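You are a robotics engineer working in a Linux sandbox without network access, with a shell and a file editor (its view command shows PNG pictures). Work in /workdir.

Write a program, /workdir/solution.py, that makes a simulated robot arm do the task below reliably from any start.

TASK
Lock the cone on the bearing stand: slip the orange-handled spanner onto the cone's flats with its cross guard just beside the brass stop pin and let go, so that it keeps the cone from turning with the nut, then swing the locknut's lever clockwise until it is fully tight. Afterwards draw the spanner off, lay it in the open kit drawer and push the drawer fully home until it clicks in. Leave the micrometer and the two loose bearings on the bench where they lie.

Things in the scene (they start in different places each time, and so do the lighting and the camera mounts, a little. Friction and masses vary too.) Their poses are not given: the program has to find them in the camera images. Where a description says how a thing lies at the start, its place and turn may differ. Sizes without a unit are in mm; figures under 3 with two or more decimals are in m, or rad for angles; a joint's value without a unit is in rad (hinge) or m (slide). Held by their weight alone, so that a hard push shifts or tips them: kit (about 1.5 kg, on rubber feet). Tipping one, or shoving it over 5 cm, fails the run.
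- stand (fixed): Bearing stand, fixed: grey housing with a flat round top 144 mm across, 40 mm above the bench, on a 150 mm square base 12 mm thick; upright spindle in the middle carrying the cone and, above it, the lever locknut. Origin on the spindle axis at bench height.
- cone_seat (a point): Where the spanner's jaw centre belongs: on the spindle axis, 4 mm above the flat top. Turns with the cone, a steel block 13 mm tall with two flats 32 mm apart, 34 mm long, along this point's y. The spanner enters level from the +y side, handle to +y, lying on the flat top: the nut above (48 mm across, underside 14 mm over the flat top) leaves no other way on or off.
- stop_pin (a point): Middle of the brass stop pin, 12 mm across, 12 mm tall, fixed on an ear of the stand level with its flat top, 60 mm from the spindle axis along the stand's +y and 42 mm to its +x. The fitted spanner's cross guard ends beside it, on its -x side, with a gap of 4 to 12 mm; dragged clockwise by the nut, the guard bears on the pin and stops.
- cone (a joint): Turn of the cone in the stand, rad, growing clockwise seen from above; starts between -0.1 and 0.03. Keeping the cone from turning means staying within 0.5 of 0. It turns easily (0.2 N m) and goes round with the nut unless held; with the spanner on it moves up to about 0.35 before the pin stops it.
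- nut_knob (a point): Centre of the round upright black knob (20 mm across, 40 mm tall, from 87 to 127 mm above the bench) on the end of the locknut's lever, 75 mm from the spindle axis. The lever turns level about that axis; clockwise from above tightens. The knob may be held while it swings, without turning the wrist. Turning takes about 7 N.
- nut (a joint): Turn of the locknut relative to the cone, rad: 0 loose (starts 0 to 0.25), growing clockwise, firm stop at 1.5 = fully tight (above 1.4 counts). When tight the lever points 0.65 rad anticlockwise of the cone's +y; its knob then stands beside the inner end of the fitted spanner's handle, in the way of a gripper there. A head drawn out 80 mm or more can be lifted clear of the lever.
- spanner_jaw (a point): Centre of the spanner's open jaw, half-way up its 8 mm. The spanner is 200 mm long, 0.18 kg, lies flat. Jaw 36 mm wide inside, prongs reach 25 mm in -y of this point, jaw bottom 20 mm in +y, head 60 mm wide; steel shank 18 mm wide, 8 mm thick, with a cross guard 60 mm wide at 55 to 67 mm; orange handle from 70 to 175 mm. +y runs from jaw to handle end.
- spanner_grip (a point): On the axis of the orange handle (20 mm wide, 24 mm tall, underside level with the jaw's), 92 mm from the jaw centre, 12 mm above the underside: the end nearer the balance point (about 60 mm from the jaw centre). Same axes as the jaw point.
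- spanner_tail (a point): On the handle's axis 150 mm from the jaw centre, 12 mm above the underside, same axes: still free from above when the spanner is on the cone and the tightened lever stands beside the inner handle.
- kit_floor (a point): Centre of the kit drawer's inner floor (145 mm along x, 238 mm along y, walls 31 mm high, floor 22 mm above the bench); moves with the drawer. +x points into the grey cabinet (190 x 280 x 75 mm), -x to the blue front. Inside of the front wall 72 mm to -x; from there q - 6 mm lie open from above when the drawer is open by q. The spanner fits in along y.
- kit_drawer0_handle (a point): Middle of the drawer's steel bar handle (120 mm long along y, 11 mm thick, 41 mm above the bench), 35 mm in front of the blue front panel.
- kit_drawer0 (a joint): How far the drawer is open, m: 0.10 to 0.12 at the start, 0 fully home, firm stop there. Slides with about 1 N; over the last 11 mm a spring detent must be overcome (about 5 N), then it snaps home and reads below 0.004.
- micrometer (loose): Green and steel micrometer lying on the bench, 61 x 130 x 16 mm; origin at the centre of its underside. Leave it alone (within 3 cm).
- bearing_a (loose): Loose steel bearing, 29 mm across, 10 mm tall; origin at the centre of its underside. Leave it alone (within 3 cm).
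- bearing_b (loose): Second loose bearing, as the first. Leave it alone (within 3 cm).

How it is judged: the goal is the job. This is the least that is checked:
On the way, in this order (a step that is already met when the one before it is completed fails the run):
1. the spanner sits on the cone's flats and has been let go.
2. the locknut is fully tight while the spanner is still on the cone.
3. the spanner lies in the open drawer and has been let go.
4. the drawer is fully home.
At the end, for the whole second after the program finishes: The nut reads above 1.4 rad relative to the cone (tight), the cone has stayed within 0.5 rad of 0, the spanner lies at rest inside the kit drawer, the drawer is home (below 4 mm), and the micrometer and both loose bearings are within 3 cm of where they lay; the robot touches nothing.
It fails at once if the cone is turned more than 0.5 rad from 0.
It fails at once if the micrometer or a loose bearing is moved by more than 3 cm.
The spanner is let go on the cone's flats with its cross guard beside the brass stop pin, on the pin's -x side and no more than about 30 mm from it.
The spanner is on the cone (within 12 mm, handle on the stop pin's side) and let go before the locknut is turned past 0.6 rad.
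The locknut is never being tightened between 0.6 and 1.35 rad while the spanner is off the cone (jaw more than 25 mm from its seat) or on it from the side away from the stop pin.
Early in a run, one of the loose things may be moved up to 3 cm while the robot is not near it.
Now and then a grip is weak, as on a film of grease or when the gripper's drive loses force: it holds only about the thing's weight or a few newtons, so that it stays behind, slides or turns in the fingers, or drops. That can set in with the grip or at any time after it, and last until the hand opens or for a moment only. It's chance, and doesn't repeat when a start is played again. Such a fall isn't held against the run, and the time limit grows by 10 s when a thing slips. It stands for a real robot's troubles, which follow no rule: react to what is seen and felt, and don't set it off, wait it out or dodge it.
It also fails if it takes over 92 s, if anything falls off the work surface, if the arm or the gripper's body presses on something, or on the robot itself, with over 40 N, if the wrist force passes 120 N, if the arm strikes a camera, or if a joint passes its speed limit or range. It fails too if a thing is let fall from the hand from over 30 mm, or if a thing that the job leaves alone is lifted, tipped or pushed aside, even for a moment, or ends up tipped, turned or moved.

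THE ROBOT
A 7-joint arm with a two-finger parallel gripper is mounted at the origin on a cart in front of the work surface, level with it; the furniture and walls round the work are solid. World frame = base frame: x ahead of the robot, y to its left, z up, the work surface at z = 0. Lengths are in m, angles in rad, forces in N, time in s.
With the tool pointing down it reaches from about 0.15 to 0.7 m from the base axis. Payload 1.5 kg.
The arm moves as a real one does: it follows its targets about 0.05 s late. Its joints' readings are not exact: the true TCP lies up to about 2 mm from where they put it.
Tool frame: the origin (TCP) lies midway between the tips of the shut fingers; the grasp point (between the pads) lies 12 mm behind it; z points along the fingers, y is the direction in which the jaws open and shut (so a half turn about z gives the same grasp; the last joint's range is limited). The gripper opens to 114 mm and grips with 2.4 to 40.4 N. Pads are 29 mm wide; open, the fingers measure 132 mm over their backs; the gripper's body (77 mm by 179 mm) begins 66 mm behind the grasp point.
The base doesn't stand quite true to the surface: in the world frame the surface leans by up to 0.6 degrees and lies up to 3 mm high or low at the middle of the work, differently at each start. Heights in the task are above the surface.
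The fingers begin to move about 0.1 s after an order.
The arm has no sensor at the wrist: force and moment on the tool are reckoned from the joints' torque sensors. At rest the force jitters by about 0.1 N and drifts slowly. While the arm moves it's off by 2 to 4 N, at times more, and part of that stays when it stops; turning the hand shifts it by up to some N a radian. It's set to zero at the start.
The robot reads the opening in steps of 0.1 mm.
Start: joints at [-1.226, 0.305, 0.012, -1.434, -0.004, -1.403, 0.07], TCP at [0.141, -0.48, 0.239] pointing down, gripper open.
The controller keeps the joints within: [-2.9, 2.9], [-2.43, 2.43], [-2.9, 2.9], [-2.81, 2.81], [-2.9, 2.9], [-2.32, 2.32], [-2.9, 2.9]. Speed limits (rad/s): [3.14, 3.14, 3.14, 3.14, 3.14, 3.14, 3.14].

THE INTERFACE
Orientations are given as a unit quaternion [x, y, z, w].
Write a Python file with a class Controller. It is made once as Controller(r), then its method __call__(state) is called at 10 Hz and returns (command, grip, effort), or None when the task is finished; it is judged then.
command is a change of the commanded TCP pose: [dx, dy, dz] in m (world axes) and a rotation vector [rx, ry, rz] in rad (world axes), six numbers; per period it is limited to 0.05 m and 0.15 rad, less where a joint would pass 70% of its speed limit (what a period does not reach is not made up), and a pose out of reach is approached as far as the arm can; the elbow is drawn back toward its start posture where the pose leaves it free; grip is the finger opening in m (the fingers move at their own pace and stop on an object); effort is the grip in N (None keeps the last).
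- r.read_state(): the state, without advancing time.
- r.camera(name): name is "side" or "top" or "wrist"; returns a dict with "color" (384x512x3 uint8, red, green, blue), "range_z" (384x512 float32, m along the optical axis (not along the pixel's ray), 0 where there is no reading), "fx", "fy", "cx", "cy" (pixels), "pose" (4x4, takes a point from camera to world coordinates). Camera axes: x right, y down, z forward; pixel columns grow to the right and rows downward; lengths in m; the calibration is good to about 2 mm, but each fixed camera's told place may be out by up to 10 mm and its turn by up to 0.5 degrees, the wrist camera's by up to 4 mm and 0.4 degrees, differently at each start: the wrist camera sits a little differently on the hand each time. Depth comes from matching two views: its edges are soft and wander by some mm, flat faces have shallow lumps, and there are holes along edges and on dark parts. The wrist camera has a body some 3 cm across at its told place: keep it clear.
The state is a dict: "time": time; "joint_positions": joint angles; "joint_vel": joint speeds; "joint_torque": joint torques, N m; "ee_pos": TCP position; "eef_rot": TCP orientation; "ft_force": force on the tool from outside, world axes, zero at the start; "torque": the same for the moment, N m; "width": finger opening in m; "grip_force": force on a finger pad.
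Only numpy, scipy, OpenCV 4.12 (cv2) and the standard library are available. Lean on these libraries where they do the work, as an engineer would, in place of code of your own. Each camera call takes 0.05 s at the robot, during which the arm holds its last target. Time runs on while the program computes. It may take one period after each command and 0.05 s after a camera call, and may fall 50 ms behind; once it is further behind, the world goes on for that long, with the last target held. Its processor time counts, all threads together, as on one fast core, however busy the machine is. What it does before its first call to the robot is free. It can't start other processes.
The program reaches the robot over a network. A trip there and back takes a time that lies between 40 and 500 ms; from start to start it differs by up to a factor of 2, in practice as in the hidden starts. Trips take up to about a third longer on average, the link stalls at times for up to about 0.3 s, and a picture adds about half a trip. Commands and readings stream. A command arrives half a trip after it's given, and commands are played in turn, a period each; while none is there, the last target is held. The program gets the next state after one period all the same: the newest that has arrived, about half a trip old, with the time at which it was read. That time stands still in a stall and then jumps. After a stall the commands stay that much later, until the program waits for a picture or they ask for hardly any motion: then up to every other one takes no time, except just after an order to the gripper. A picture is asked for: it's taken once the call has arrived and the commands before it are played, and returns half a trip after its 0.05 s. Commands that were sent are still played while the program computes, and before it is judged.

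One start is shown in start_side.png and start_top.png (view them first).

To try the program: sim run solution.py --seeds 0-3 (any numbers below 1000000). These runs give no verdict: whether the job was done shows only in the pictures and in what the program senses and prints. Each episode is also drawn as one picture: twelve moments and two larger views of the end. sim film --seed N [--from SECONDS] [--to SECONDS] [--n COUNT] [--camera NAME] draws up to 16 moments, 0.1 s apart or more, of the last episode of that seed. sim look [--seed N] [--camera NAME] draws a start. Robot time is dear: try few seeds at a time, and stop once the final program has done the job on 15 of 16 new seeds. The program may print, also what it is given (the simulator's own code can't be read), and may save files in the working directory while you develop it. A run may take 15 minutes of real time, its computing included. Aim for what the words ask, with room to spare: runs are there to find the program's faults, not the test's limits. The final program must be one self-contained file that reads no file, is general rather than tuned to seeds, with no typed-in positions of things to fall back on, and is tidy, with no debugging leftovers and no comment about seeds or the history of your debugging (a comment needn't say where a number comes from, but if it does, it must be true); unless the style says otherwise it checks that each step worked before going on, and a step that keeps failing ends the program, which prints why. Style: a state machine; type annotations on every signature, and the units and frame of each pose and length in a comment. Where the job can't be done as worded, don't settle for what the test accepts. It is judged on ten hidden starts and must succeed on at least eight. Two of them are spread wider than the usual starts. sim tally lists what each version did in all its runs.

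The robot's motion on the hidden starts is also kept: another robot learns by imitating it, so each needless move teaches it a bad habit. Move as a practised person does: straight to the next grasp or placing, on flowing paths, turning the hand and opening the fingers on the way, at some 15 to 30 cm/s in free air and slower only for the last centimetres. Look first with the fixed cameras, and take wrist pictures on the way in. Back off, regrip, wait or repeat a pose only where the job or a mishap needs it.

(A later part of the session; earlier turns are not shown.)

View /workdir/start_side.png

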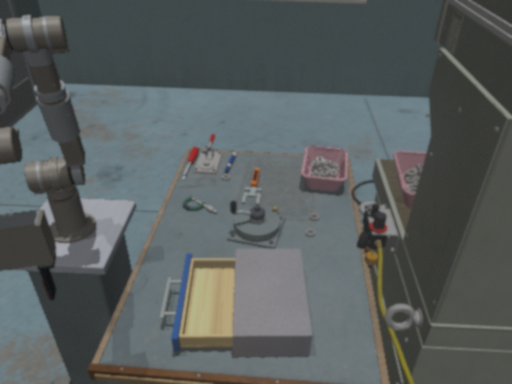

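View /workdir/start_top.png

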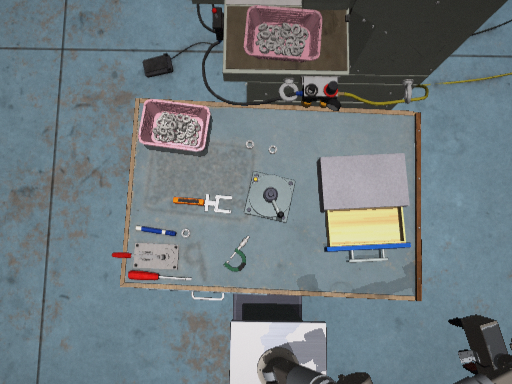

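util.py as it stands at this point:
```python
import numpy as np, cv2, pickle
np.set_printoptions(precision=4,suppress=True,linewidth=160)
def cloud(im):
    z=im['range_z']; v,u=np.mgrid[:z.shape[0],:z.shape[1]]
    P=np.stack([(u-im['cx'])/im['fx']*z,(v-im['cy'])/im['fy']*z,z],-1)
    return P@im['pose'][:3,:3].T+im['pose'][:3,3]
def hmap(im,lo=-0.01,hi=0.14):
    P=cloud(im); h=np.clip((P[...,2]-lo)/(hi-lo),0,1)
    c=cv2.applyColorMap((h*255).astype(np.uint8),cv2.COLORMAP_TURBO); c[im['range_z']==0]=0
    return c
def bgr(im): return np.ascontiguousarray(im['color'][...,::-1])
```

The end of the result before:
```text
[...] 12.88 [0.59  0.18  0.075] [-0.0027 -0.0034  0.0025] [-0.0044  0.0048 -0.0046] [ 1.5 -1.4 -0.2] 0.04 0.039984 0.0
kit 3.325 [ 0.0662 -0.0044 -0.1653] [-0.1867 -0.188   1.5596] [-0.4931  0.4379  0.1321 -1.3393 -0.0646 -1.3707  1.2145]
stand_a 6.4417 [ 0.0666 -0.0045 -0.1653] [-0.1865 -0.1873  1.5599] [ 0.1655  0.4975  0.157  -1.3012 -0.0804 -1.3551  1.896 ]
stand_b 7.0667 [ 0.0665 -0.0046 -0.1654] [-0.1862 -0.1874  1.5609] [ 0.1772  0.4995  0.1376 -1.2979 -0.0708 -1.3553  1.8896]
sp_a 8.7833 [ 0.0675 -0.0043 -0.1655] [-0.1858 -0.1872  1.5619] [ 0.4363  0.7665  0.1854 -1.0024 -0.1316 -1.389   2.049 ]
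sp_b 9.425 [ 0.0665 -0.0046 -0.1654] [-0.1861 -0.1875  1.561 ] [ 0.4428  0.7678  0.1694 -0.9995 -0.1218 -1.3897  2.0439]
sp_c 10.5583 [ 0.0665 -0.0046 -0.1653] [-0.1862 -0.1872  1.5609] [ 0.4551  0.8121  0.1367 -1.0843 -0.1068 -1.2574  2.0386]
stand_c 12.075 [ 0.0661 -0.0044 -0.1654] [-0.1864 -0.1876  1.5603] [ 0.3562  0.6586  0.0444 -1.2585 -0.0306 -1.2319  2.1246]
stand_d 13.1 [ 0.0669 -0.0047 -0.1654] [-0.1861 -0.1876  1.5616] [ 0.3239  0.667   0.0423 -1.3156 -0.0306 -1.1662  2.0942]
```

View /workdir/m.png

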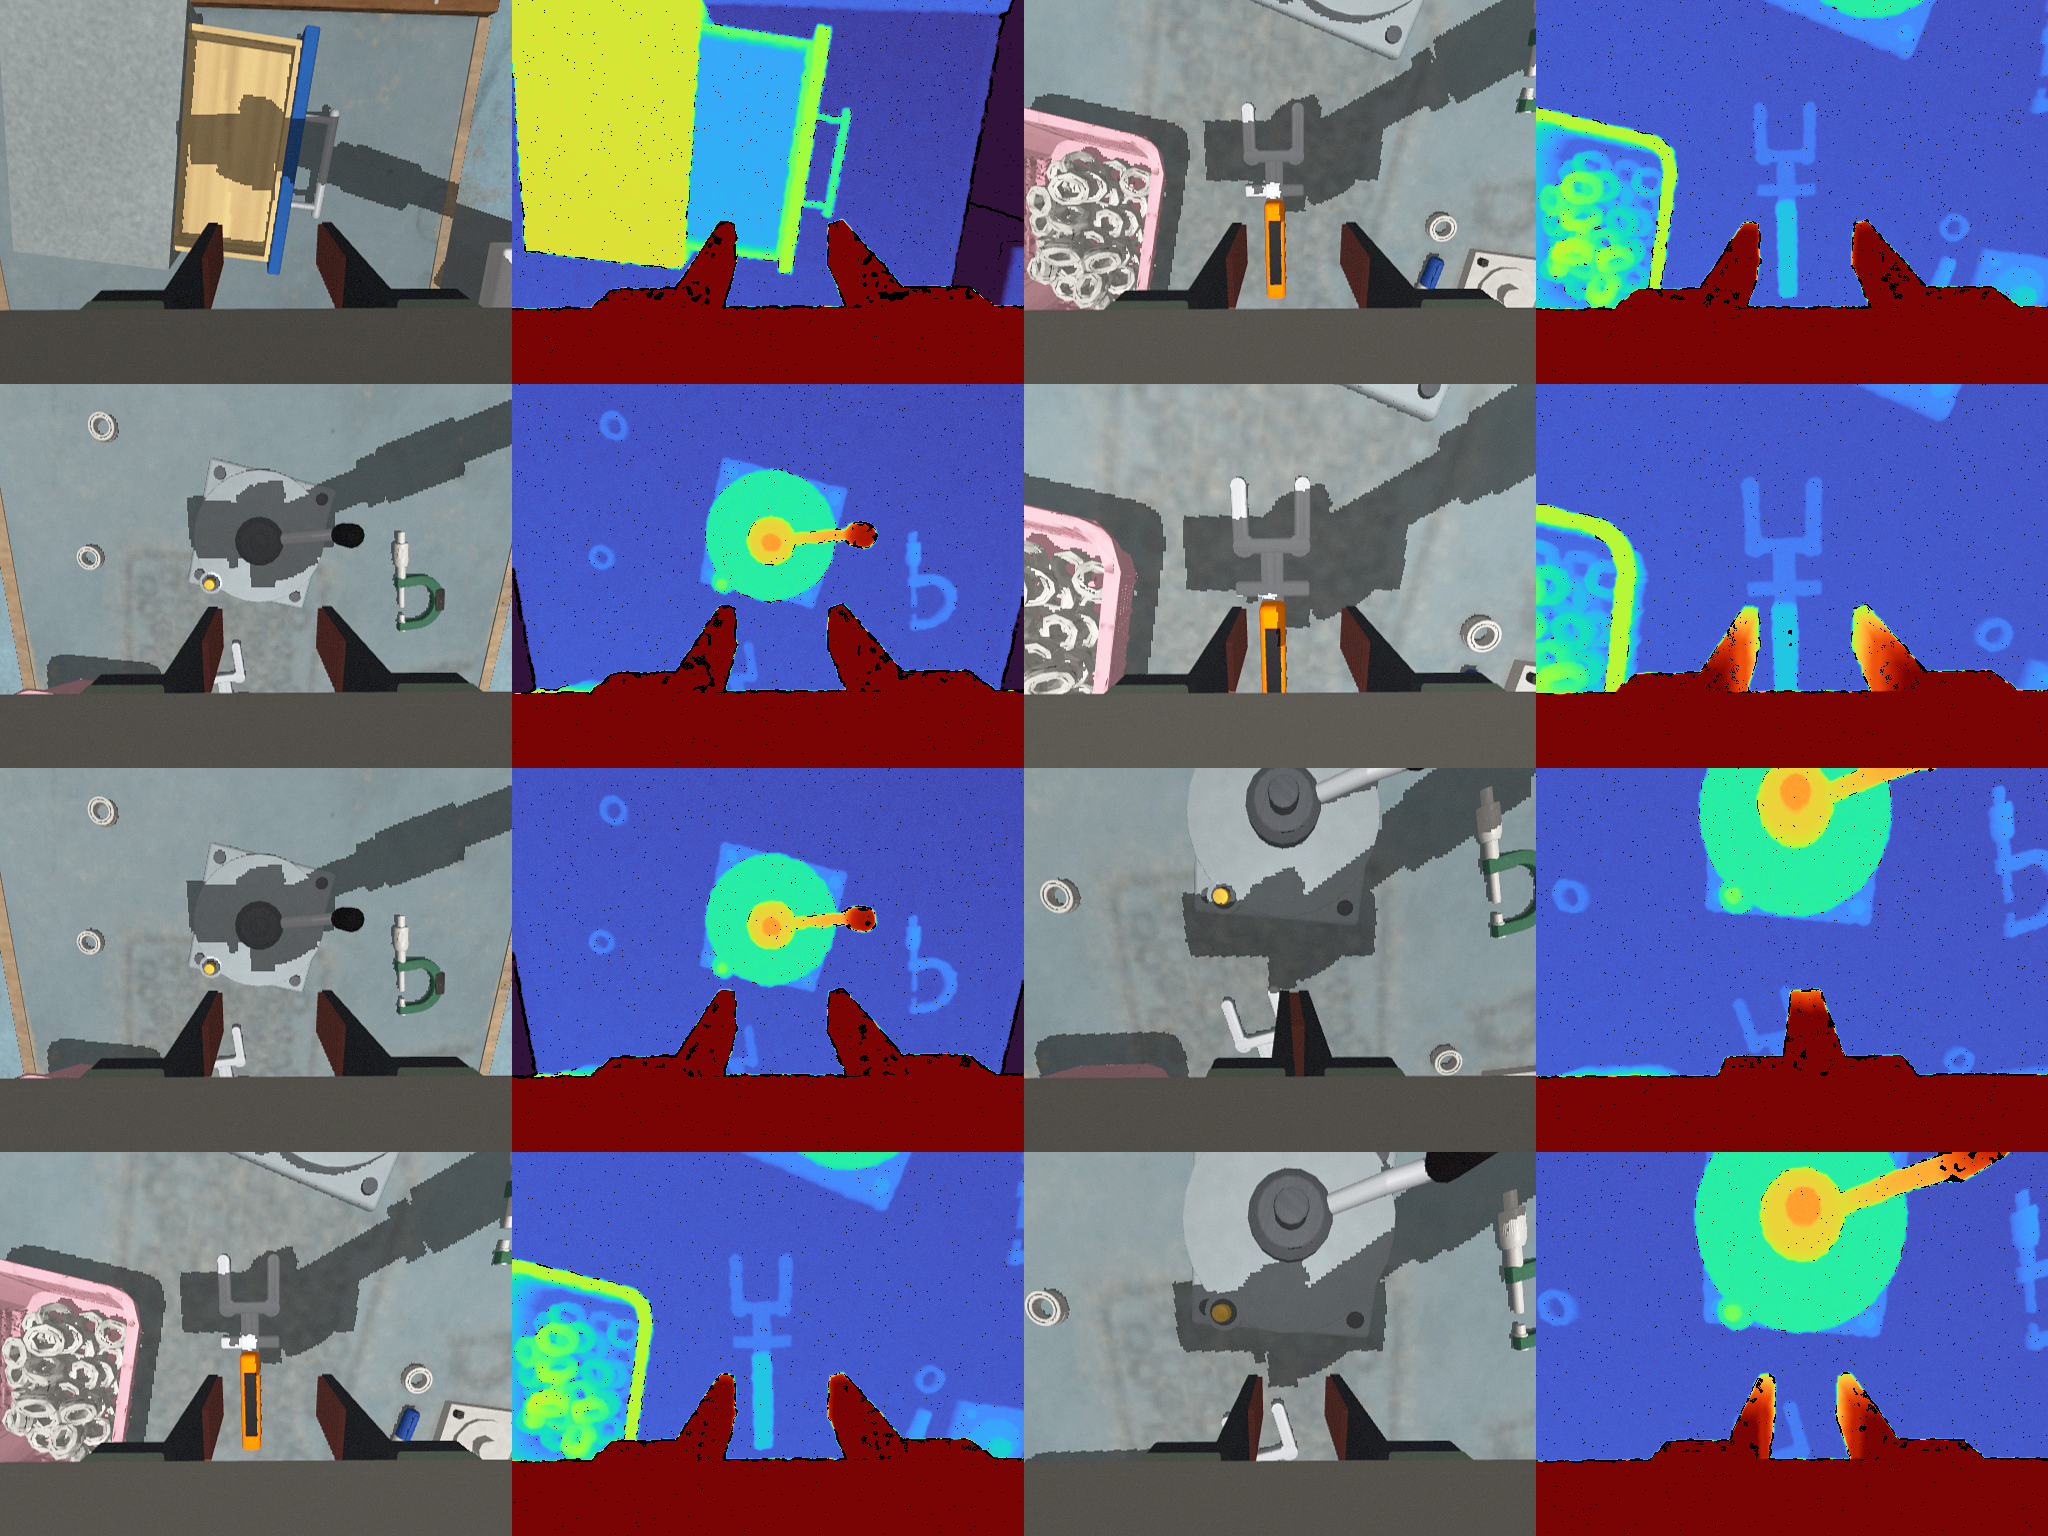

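```bash
cd /workdir; cat >> util.py <<'E'
def ortho(im,c,half,res=0.0005,lo=-0.01,hi=0.14):
    from scipy.spatial import cKDTree
    P=cloud(im).reshape(-1,3); ok=(im['range_z'].ravel()>0)&(P[:,2]<hi); C=bgr(im).reshape(-1,3)[ok]; P=P[ok]
    n=int(2*half/res); g=(np.arange(n)-n/2+.5)*res
    X,Y=np.meshgrid(c[0]-g,c[1]-g,indexing='ij')
    d,i=cKDTree(P[:,:2]).query(np.c_[X.ravel(),Y.ravel()])
    h=np.clip((P[i,2]-lo)/(hi-lo),0,1).reshape(n,n)
    H=cv2.applyColorMap((h*255).astype(np.uint8),cv2.COLORMAP_TURBO); H[d.reshape(n,n)>0.002]=0
    return np.hstack([C[i].reshape(n,n,3),H])
E
python -c "
from util import *
log,pics=pickle.load(open('data/p1.pkl','rb'))
def plane(P):
    m=np.abs(P[:,2])<0.01
    for t in (0.004,0.002,0.0015):
        A=np.c_[P[m,:2]-[0.57,0.1],np.ones(m.sum())]; k=np.linalg.lstsq(A,P[m,2],rcond=None)[0]
        r=P[:,2]-np.c_[P[:,:2]-[0.57,0.1],np.ones(len(P))]@k; m=np.abs(r)<t
    return k,r,r[m].std()
for n,im in pics.items():
    P=cloud(im)[im['range_z']>0]; k,r,s=plane(P); print(n,k,s)
    h,e=np.histogram(r,np.arange(0.0035,0.135,0.001)); print('   ',[(round(e[i]*1000+.5),int(h[i])) for i in range(1,len(h)-1) if h[i]>=h[i-1] and h[i]>h[i+1] and h[i]>40])
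cv2.imwrite('m.png',np.vstack([ortho(pics['sp_c'],(0.61,0.28),0.1,0.0003,-0.003,0.03),ortho(pics['stand_d'],(0.57,0.07),0.1,0.0003)]))
cv2.imwrite('m2.png',np.hstack([cv2.resize(bgr(pics['stand_d'])[:200,150:500],None,fx=3,fy=3),cv2.resize(bgr(pics['sp_c'])[80:280,170:330],None,fx=3,fy=3)]))
"
```

View /workdir/m.png

View /workdir/pics/film_2_0.png

```text
kit [0.0036 0.0088 0.0056] 0.0006852864040997146
    [(9, 907), (16, 54), (23, 7453), (29, 147), (33, 141), (36, 148), (40, 140), (47, 383), (53, 736), (63, 1345), (68, 67), (76, 18955)]
stand_a [0.0029 0.0065 0.0043] 0.0006755776203562547
    [(8, 671), (12, 838), (17, 242), (27, 54), (29, 47), (33, 53), (36, 76), (40, 5075), (45, 48), (52, 56), (79, 414), (88, 72), (92, 130), (128, 80)]
stand_b [0.0029 0.0065 0.0043] 0.0006757205361640099
    [(5, 371), (8, 691), (11, 810), (17, 241), (23, 46), (26, 51), (29, 46), (31, 51), (36, 80), (40, 5079), (79, 394), (84, 48), (88, 77), (92, 120), (127, 88)]
sp_a [0.0028 0.0065 0.0042] 0.000649995186147205
    [(8, 1966), (12, 2551), (17, 933), (24, 1053), (29, 460), (32, 647), (40, 820), (46, 401), (49, 334), (51, 363), (54, 365), (64, 1247), (126, 47), (132, 53)]
sp_b [0.0028 0.0065 0.0042] 0.0006532226105548095
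    [(8, 1901), (12, 2497), (17, 916), (24, 1043), (28, 447), (31, 663), (40, 871), (45, 409), (49, 339), (51, 367), (54, 381), (64, 1297), (130, 48), (132, 62)]
sp_c [0.0026 0.0065 0.0042] 0.0006272508772672949
    [(8, 2758), (12, 1114), (17, 442), (24, 1053), (32, 656), (38, 222), (41, 321), (49, 109), (55, 149), (58, 86), (64, 1765), (70, 61), (72, 54), (74, 56), (78, 63), (81, 64), (85, 76), (89, 70), (92, 81), (95, 78), (98, 91), (102, 89), (107, 424), (110, 106), (112, 92), (114, 107), (118, 102), (120, 94), (122, 105), (126, 113), (129, 118), (132, 108)]
stand_c [0.003  0.0053 0.0044] 0.0006362382147192052
    [(5, 512), (8, 1137), (12, 1216), (16, 302), (20, 82), (24, 74), (27, 71), (31, 65), (35, 81), (40, 8677), (49, 51), (52, 97), (68, 44), (78, 1022), (82, 137), (84, 120), (86, 147), (88, 145), (92, 369)]
stand_d [0.003  0.0053 0.0044] 0.000623978735968486
    [(8, 926), (12, 1032), (16, 353), (21, 44), (25, 50), (28, 57), (32, 60), (35, 72), (40, 12389), (48, 64), (52, 116), (64, 42), (66, 56), (69, 60), (79, 1353), (82, 180), (88, 354), (92, 550), (100, 97), (103, 103), (105, 101), (108, 107), (111, 108), (113, 110), (123, 336), (128, 92), (131, 76)]
```

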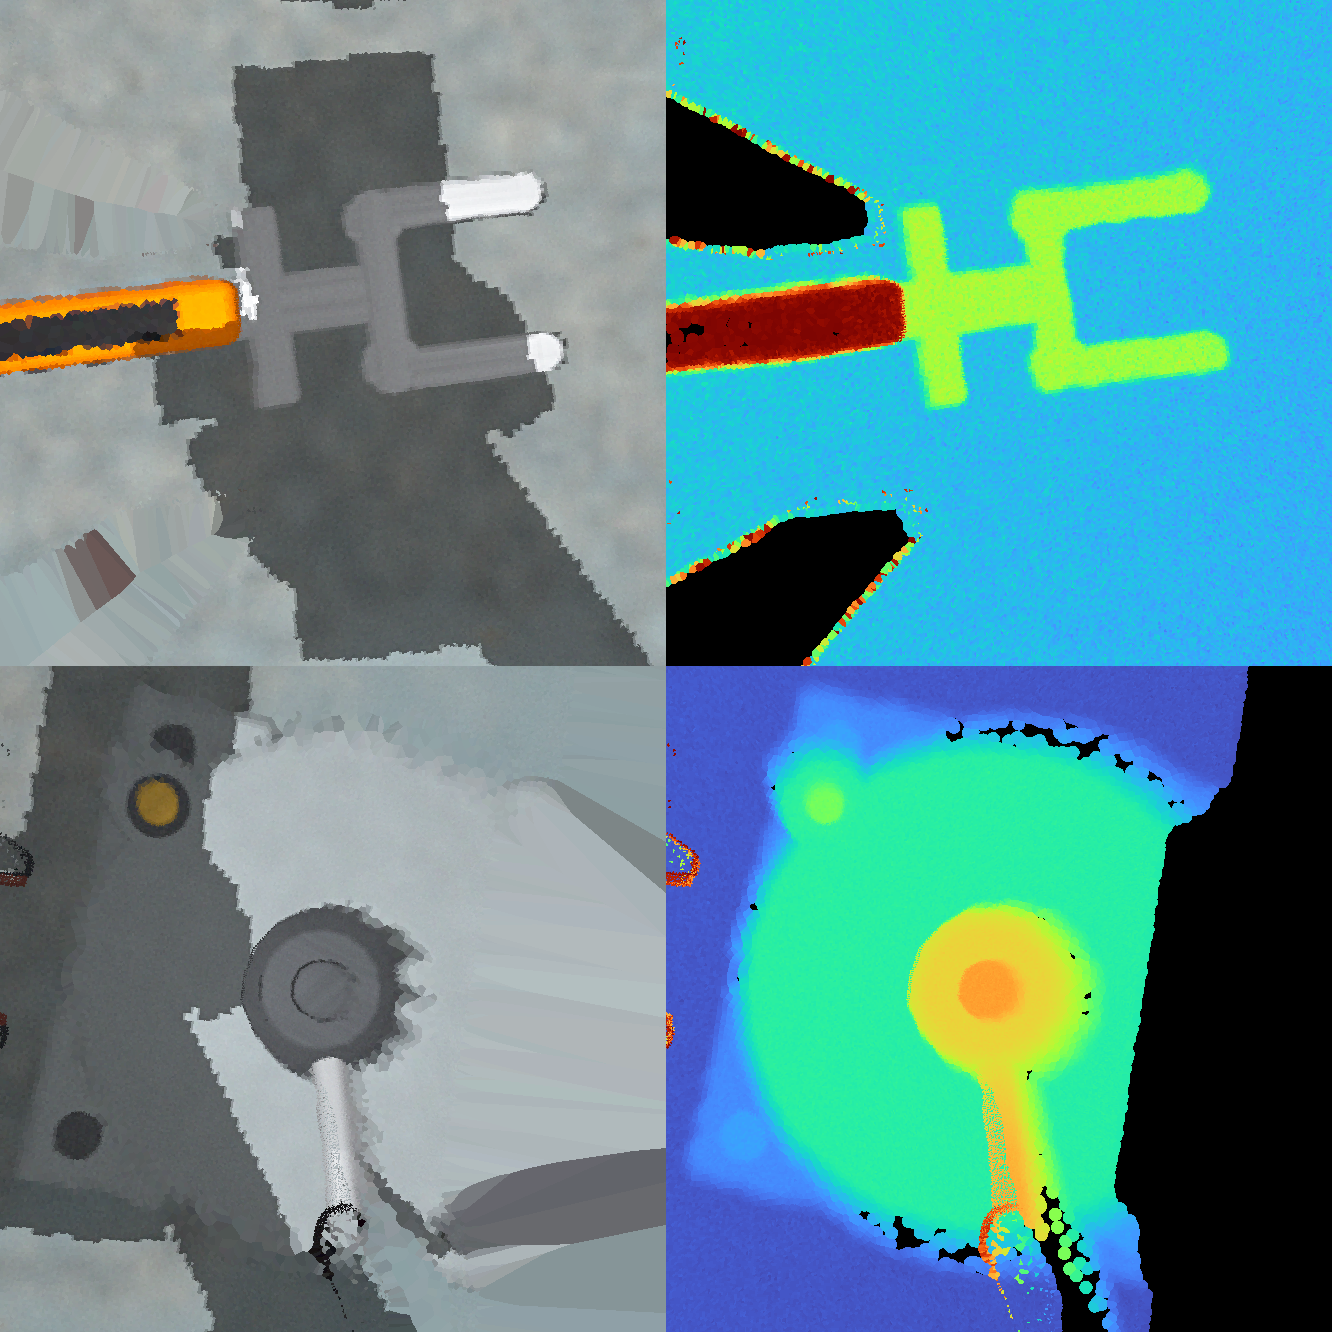

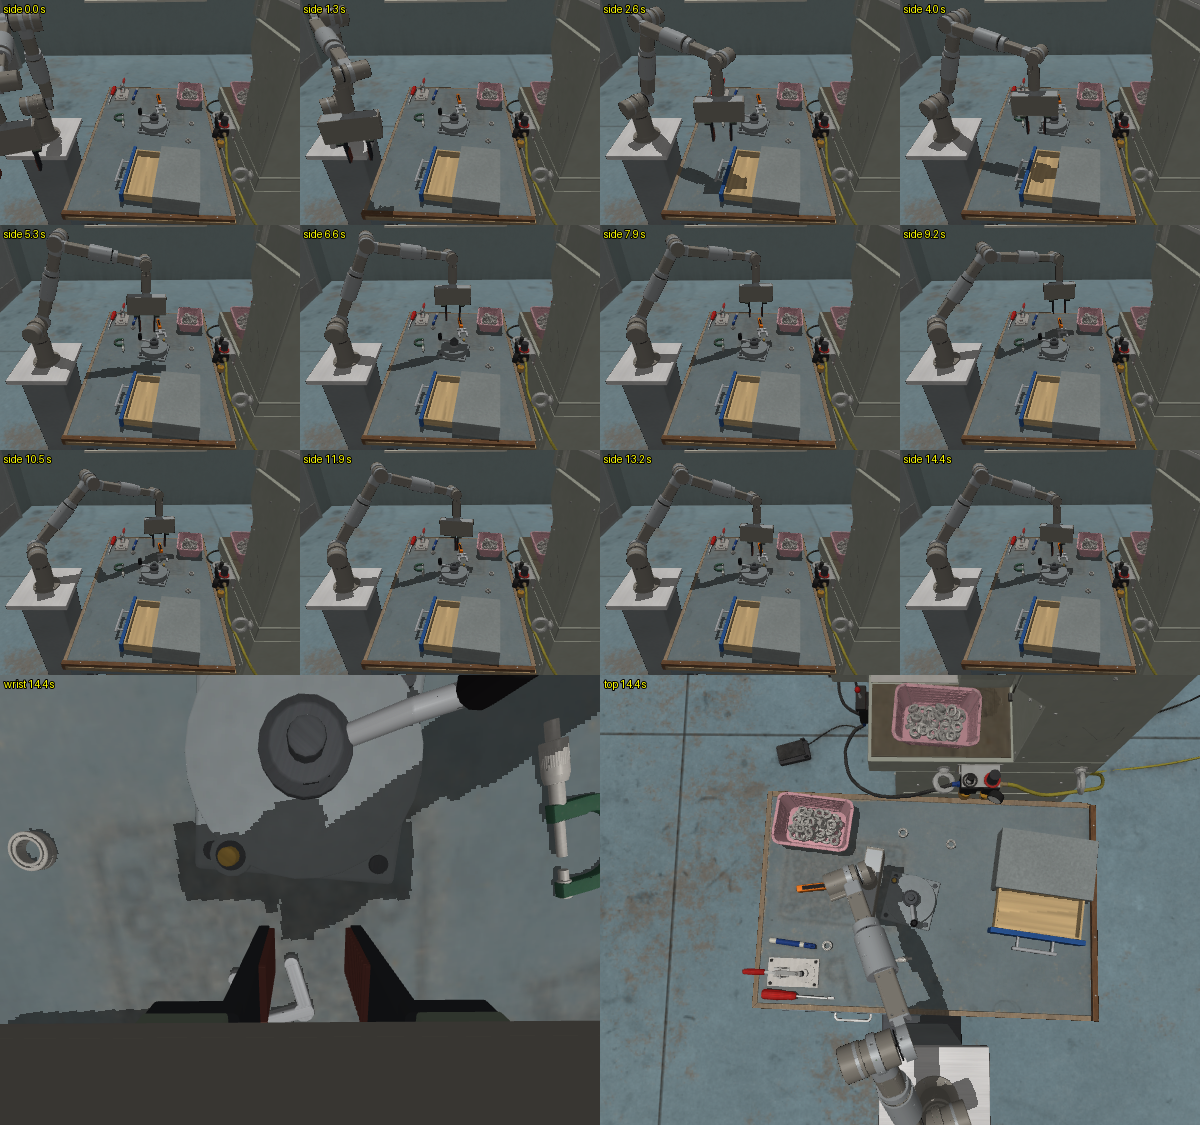

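```bash
cd /workdir; python -c "
from util import *
import glob
from scipy.spatial.transform import Rotation as R
log,pics=pickle.load(open('data/p1.pkl','rb'))
d=pickle.load(open(glob.glob('data/p0*')[0],'rb'))
def TT(st):
    T=np.eye(4);T[:3,:3]=R.from_quat(st['eef_rot']).as_matrix();T[:3,3]=st['ee_pos'];return T
M=np.linalg.inv(TT(d['st']))@d['wrist']['pose']; print(M)
rows=[]
for n,im in [('start',d['wrist']),('a',pics['stand_b']),('c',pics['stand_c'])]:
    im=dict(im);im['pose']=M;P=cloud(im);ok=(im['range_z']>0)&(P[...,2]<0.02);C=bgr(im)[ok];P=P[ok]
    o=[]
    for a,b in((1,2),(0,2),(1,0)):
        I=np.full((400,600,3),255,np.uint8)
        for k in range(-80,81,10):
            I[:,np.clip(300+k*4,0,599)]=(200,200,200) if k else (255,0,0); 
        for k in range(-70,30,10): I[300+k*4]=(200,200,200) if k else (255,0,0)
        for p,c in zip(P,C):
            cv2.circle(I,(int(300+p[a]*4000),int(300+p[b]*4000)),1,tuple(int(min(255,2*x)) for x in c),-1)
        o.append(I)
    rows.append(np.hstack(o))
cv2.imwrite('m.png',np.vstack(rows))
cv2.imwrite('m2.png',ortho(pics['kit'],(0.58,-0.3),0.2,0.0005,0,0.09))
T=np.array([s[0]['torque'] for s in log]);print(T[::4].round(2).T)
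"
```

View /workdir/m.png

View /workdir/m2.png

```text
[[ 0.0018 -0.9718 -0.2359  0.0664]
 [ 1.      0.002  -0.0005 -0.0046]
 [ 0.001  -0.2359  0.9718 -0.1654]
 [ 0.      0.      0.      1.    ]]
[[-0.    0.08  0.29  0.22  0.01  0.01  0.08  0.16 -0.15 -0.08 -0.2  -0.12  0.    0.05 -0.06 -0.12  0.07  0.15  0.03 -0.18 -0.03  0.16 -0.14  0.16  0.08  0.17
   0.07  0.19  0.01 -0.01 -0.22]
 [-0.    0.13  0.21  0.15  0.11 -0.02  0.29  0.18  0.02  0.07 -0.21  0.07 -0.22  0.07 -0.27 -0.07  0.01  0.1  -0.06  0.17 -0.04  0.06  0.14 -0.16 -0.01  0.15
   0.   -0.13 -0.38 -0.56 -0.25]
 [-0.01 -0.01  0.07  0.08  0.02 -0.01  0.01  0.03 -0.04 -0.01 -0.03 -0.04  0.02 -0.01 -0.01 -0.05  0.02  0.03  0.02 -0.06 -0.02  0.05 -0.05  0.05  0.03  0.
   0.03  0.05  0.04  0.07 -0.03]]
<string>:20: RuntimeWarning: overflow encountered in scalar multiply
```

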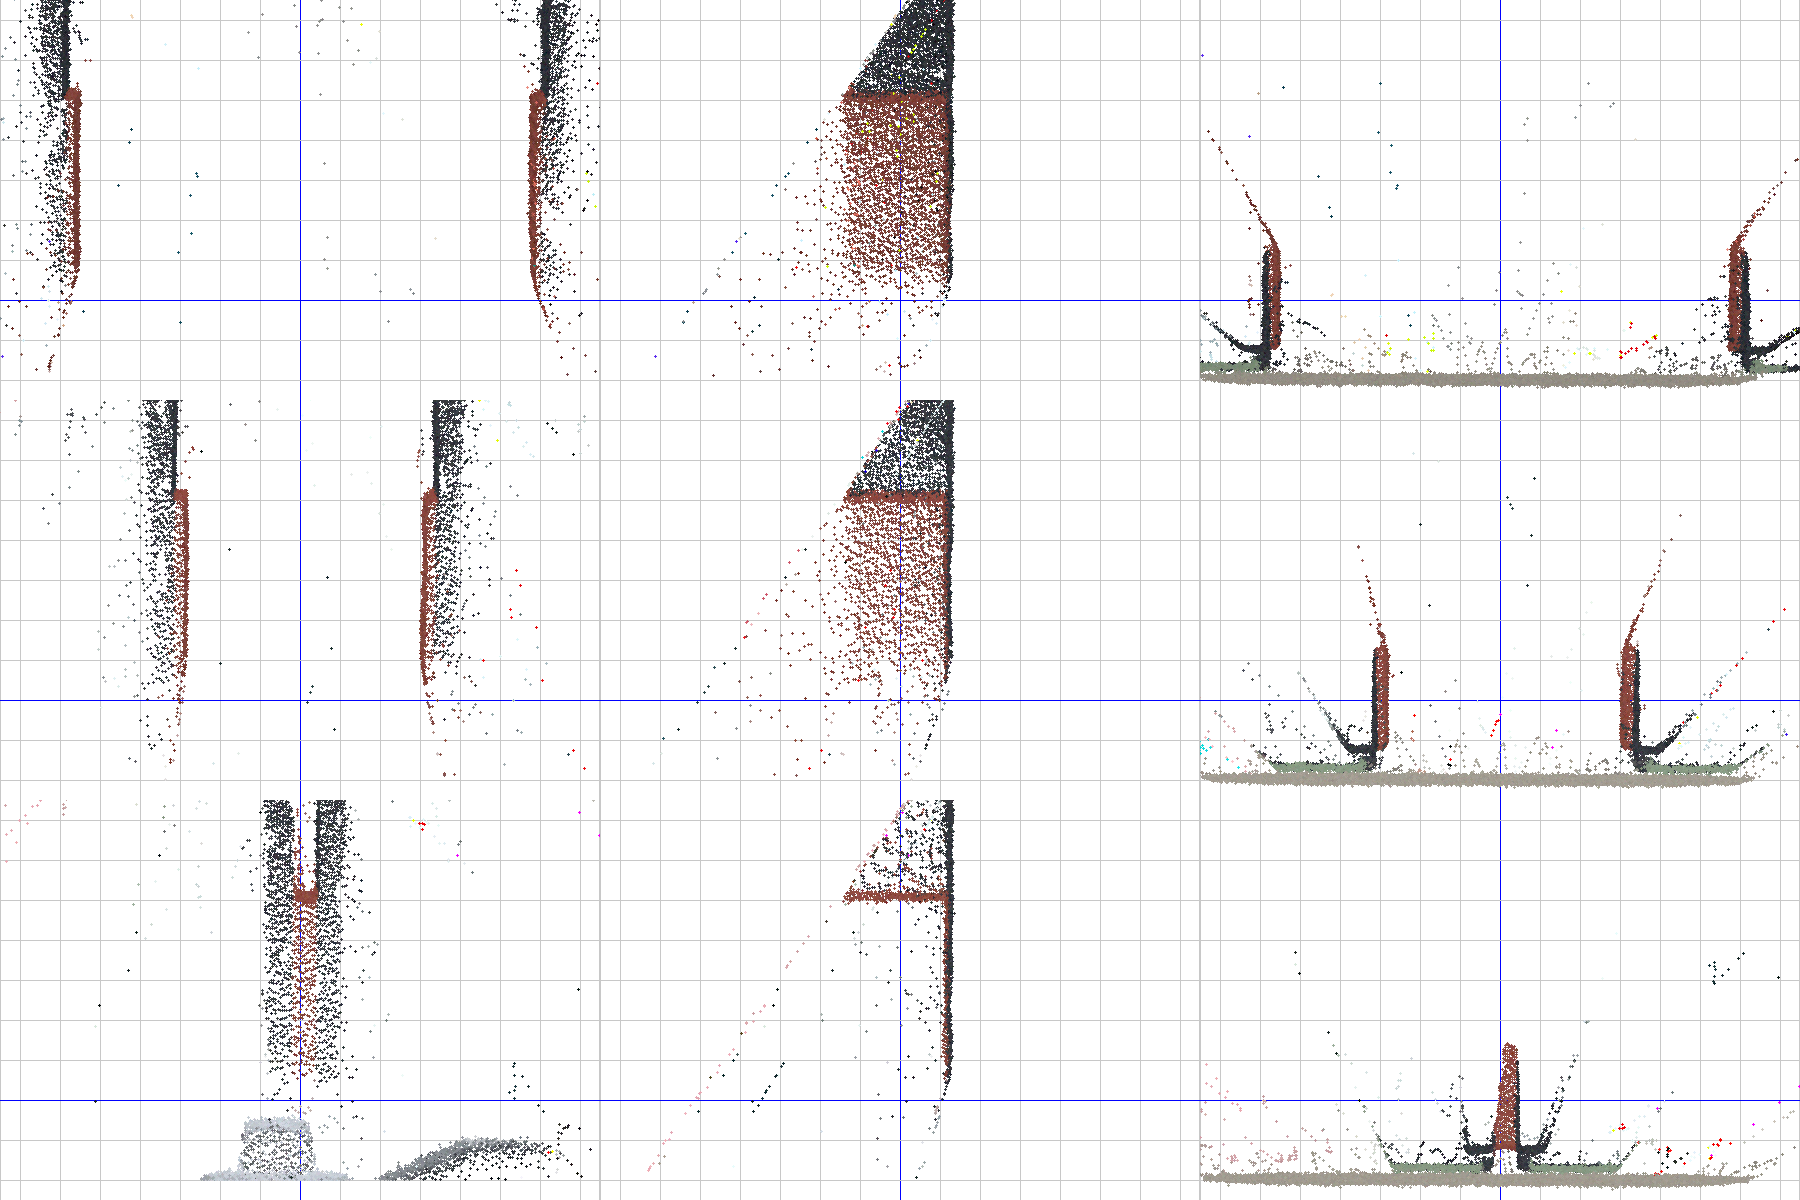

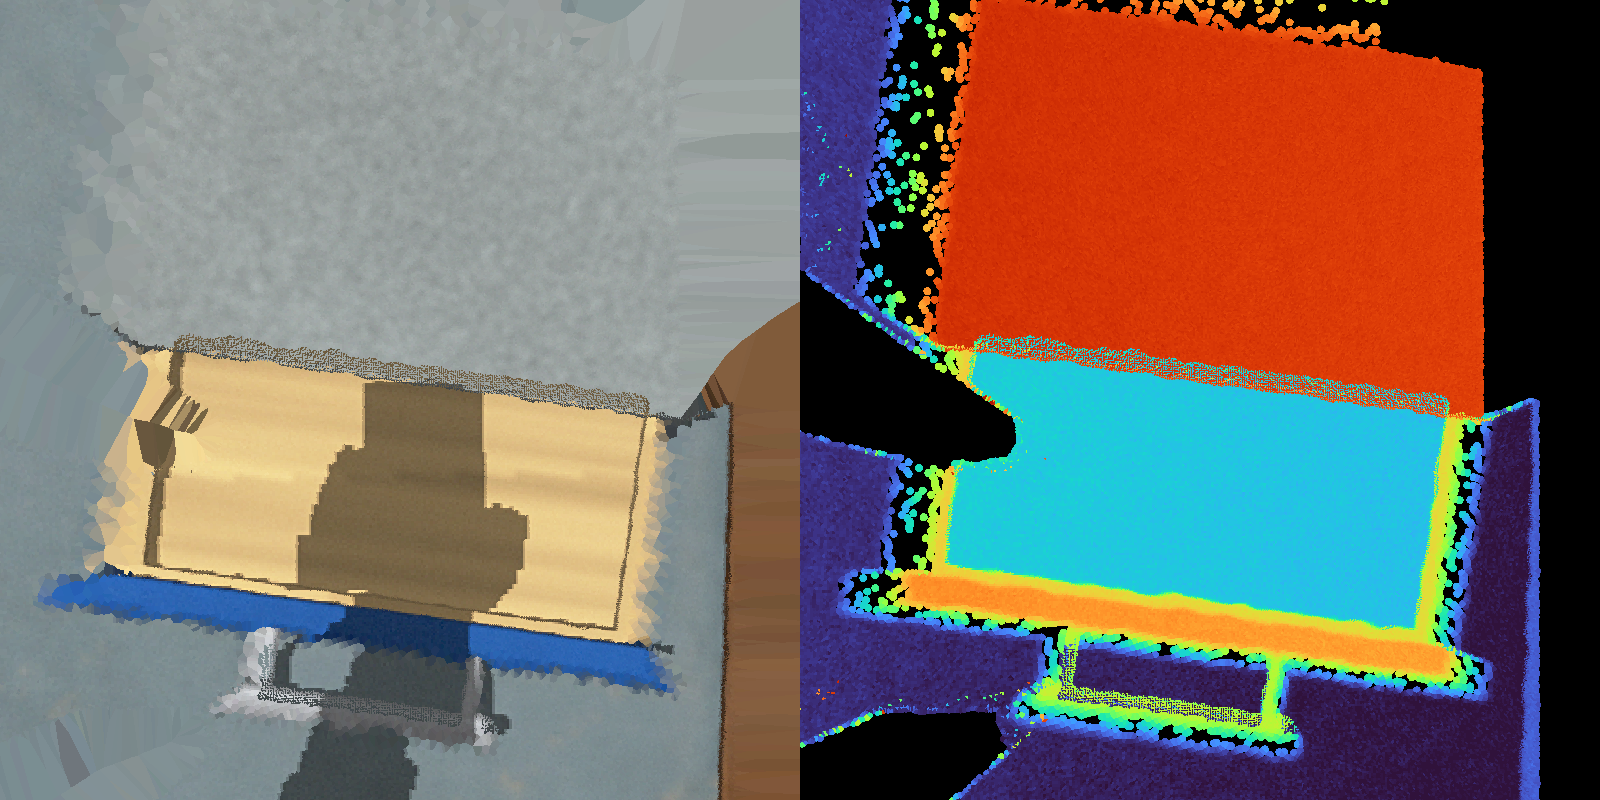

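```bash
cd /workdir; python -c "
from util import *
import glob
from scipy.spatial.transform import Rotation as R
log,pics=pickle.load(open('data/p1.pkl','rb'))
d=pickle.load(open(glob.glob('data/p0*')[0],'rb'))
def TT(st):
    T=np.eye(4);T[:3,:3]=R.from_quat(st['eef_rot']).as_matrix();T[:3,3]=st['ee_pos'];return T
M=np.linalg.inv(TT(d['st']))@d['wrist']['pose']
for im in (d['wrist'],pics['stand_b'],pics['sp_c']):
    im=dict(im);im['pose']=M;P=cloud(im);hsv=cv2.cvtColor(im['color'],cv2.COLOR_RGB2HSV)
    near=(im['range_z']>0)&(np.abs(P[...,0])<0.022)&(P[...,2]<0)&(P[...,2]>-0.07)
    red=((hsv[...,0]<10)|(hsv[...,0]>170))&(hsv[...,1]>90)
    Q=P[near&red]; mid=Q[(Q[:,2]>-0.04)&(Q[:,2]<-0.015)&(np.abs(Q[:,0])<0.007)]
    F=P[near&(P[...,2]>-0.045)&(P[...,2]<-0.015)&(P[...,0]>0.005)&~red]
    print(np.median(mid[mid[:,1]>0,1]),np.median(mid[mid[:,1]<0,1]),np.percentile(Q[:,2],[1,2,5,10]),np.percentile(F[:,0],[25,50,75,90]),np.median(hsv[near&red],0))
    dark=(hsv[...,2]<45)|(red&(hsv[...,2]<110))
    for c in (slice(150,256),slice(300,400)):
        row=200+np.argmax(dark[200:,c].sum(1)>=4)
        ray=M[:3,:3]@[0,(row-0.5-im['cy'])/im['fy'],1]; t=(np.percentile(F[:,0],75)-M[0,3])/ray[0]; print(' tip',row,M[:3,3]+t*ray)
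im=pics['kit'];P=cloud(im);h=P[...,2]-((P[...,:2]-[0.57,0.1])@[0.0036,0.0088]+0.0056);hsv=cv2.cvtColor(im['color'],cv2.COLOR_RGB2HSV)
b=(np.abs(hsv[...,0].astype(int)-108)<10)&(hsv[...,1]>150)&(h>0.059)&(h<0.07);Q=P[b][:,:2];c=Q.mean(0);u=np.linalg.svd(Q-c,full_matrices=False)[2];u=u[::-1]*np.sign(u[1,0]);L=(P[...,:2]-c)@u.T
print(u,np.percentile(L[b],[0.5,50,99.5],axis=0),np.median(hsv[b],0))
m=(np.abs(L[...,1])<0.035)&(im['range_z']>0)
for x in np.r_[np.arange(-0.056,0.024,0.002),np.arange(0.106,0.13,0.002)]:
    k=m&(np.abs(L[...,0]-x)<0.001); print(round(x*1000),k.sum(),(np.percentile(h[k],[10,50,90])*1000).round() if k.any() else '',np.median(hsv[k],0) if k.any() else '')
for n,im in (('top',d['top']),('side',d['side']),('w',pics['sp_b']),('k',pics['kit']),('s',pics['stand_d'])):
    hsv=cv2.cvtColor(im['color'],cv2.COLOR_RGB2HSV); m=(hsv[...,0]>5)&(hsv[...,0]<32)&(hsv[...,1]>120)
    print(n);print(np.histogram2d(hsv[m][:,0],hsv[m][:,1],[np.arange(6,33,3),np.arange(120,261,20)])[0].astype(int))
"
```

```text
0.05812298235879617 -0.05581396113538238 [-0.0522 -0.0519 -0.0514 -0.0508] [0.012  0.0124 0.0128 0.013 ] [  4. 141.  58.]
 tip 214 [ 0.0128 -0.0047  0.0136]
 tip 222 [ 0.0128 -0.0046 -0.0037]
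0.031075197290919166 -0.02855207953809131 [-0.0524 -0.0521 -0.0516 -0.0512] [0.0119 0.0122 0.0125 0.0127] [  4. 138.  66.]
 tip 223 [ 0.0125 -0.0046 -0.0047]
 tip 223 [ 0.0125 -0.0046 -0.0047]
0.030923997171069948 -0.02862811651320508 [-0.0524 -0.0519 -0.0515 -0.0511] [0.0119 0.0122 0.0125 0.0127] [  4. 134.  76.]
 tip 223 [ 0.0125 -0.0046 -0.0048]
 tip 223 [ 0.0125 -0.0046 -0.0048]
[[ 0.9904 -0.138 ]
 [-0.138  -0.9904]] [[-0.0071 -0.1456]
 [ 0.0001  0.0058]
 [ 0.0065  0.12  ]] [107. 191. 177.]
-56 4 [15. 16. 19.] [ 96.5  31.  104.5]
-54 10 [21. 25. 30.] [100.5  30.   78.5]
-52 14 [28. 31. 33.] [104.   10.5  95.5]
-50 24 [32. 36. 39.] [117.5   8.   93. ]
-48 42 [39. 42. 44.] [113.    6.5  98. ]
-46 87 [ 1. 46. 47.] [102.  13.  99.]
-44 226 [-0. 13. 48.] [98. 27. 78.]
-42 214 [-0. 46. 48.] [98. 15. 94.]
-40 273 [-0. 44. 48.] [100.  11.  93.]
-38 153 [ -1.   2. 280.] [98. 30. 76.]
-36 105 [ -1.   0. 301.] [93. 33. 75.]
-34 145 [ -1.   1. 302.] [93. 34. 74.]
-32 244 [ -0. 293. 304.] [57. 33. 74.]
-30 332 [ -0. 296. 307.] [48.5 33.  72. ]
-28 391 [ -0. 298. 309.] [40. 31. 73.]
-26 494 [  0. 302. 311.] [30. 31. 72.]
-24 544 [  0. 305. 313.] [26. 29. 73.]
-22 593 [  1. 305. 315.] [24. 29. 73.]
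-20 664 [287. 308. 317.] [24. 29. 73.]
-18 729 [291. 311. 320.] [21. 28. 72.]
-16 805 [292. 313. 322.] [22. 28. 72.]
-14 856 [293. 313. 322.] [21. 28. 73.]
-12 818 [292. 312. 321.] [21. 28. 72.]
-10 799 [291. 313. 321.] [21. 28. 72.]
-8 800 [292. 313. 321.] [21. 28. 73.]
-6 804 [ 63. 313. 322.] [21. 28. 73.]
-4 807 [ 64. 313. 322.] [21. 28. 73.]
-2 760 [ 63. 312. 322.] [21. 28. 74.]
0 817 [ 63. 313. 322.] [21. 28. 73.]
2 809 [ 63. 313. 322.] [21. 28. 74.]
4 795 [ 63. 313. 321.] [21. 28. 73.]
6 846 [ 61. 312. 322.] [21. 29. 73.]
8 791 [ 55. 312. 321.] [19. 28. 73.]
10 787 [ 54. 313. 321.] [19. 28. 73.]
12 863 [ 50. 312. 322.] [19. 28. 74.]
14 812 [ 30. 312. 321.] [19.  28.5 74. ]
16 767 [ 23. 313. 322.] [19. 28. 73.]
18 762 [ 23. 313. 322.] [19. 28. 73.]
20 755 [ 23. 313. 322.] [19. 28. 73.]
22 768 [ 23. 313. 322.] [19.5 28.  73. ]
106 99 [21. 23. 23.] [ 19. 106. 119.]
108 97 [21. 23. 24.] [ 19. 105. 119.]
110 95 [22. 23. 24.] [ 19. 105. 119.]
112 99 [21. 23. 24.] [ 19. 105. 120.]
114 90 [22. 23. 23.] [ 19.  104.5 119. ]
116 104 [22. 22. 23.] [ 19. 106. 115.]
118 95 [22. 22. 23.] [ 18. 105. 113.]
120 120 [22. 23. 72.] [ 19. 105. 113.]
122 363 [22. 71. 76.] [ 81.  15. 109.]
124 268 [22. 64. 76.] [ 80.   15.5 113. ]
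126 245 [22. 74. 76.] [ 79.  15. 158.]
128 255 [22. 41. 76.] [ 21.  76. 117.]
130 263 [22. 74. 76.] [ 78.  17. 160.]
top
[[  1   2   3   1   1   0   0]
 [ 27  68  13  15  11   5   1]
 [111 464  84  11  12  31  12]
 [ 33  14  14   3   7  25   0]
 [ 46   4   8   6  25  10   0]
 [  2   1   4   0   0   0   0]
 [ 23  37  77 180   6   0   0]
 [ 24  21  18  14   0   0   0]]
side
[[   0    5    1    0    0    0    0]
 [   9   10   14    3    0    0    0]
 [1804   12    8   14   13    5    0]
 [  97    0    0    0    2    6    1]
 [  36   25   27   38    0    0    0]
 [   4    1    0    1    0    0    0]
 [  11    3    0    0    0    0    0]
 [ 138  285  199    0    0    0    0]]
w
[[175 252  48   7   0   0   0]
 [ 12  20  27   6   1   0   0]
 [  8   9  25   8  29  49 154]
 [  0   0   0   0   0   9 366]
 [  0   0   0   0   0   0 360]
 [  0   0   0   0   0   0 117]
 [  0   0   0   0   0   0   0]
 [  0   0   0   0   0   0   0]]
k
[[ 133  273  115   33    4    0    0]
 [ 142   59   26   13    1    0    0]
 [1388 1134   62    7    2    0    0]
 [ 168  214   43    8    1    0    0]
 [  16    3    5    0    1    0    0]
 [   0    0    0    0    0    0    0]
 [   0    0    0    0    0    0    0]
 [   0    0    0    0    0    0    0]]
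s
[[ 98 219  42   5   1   1   0]
 [  5   7   6   1   0   0   0]
 [  1   0   0   0   0   0   0]
 [  0   0   0   0   0   0   0]
 [  4  13  74   4   0   0   0]
 [  1  11 137  30   0   0   0]
 [  0   0   0   0   0   0   0]
 [  0   0   0   0   0   0   0]]
```

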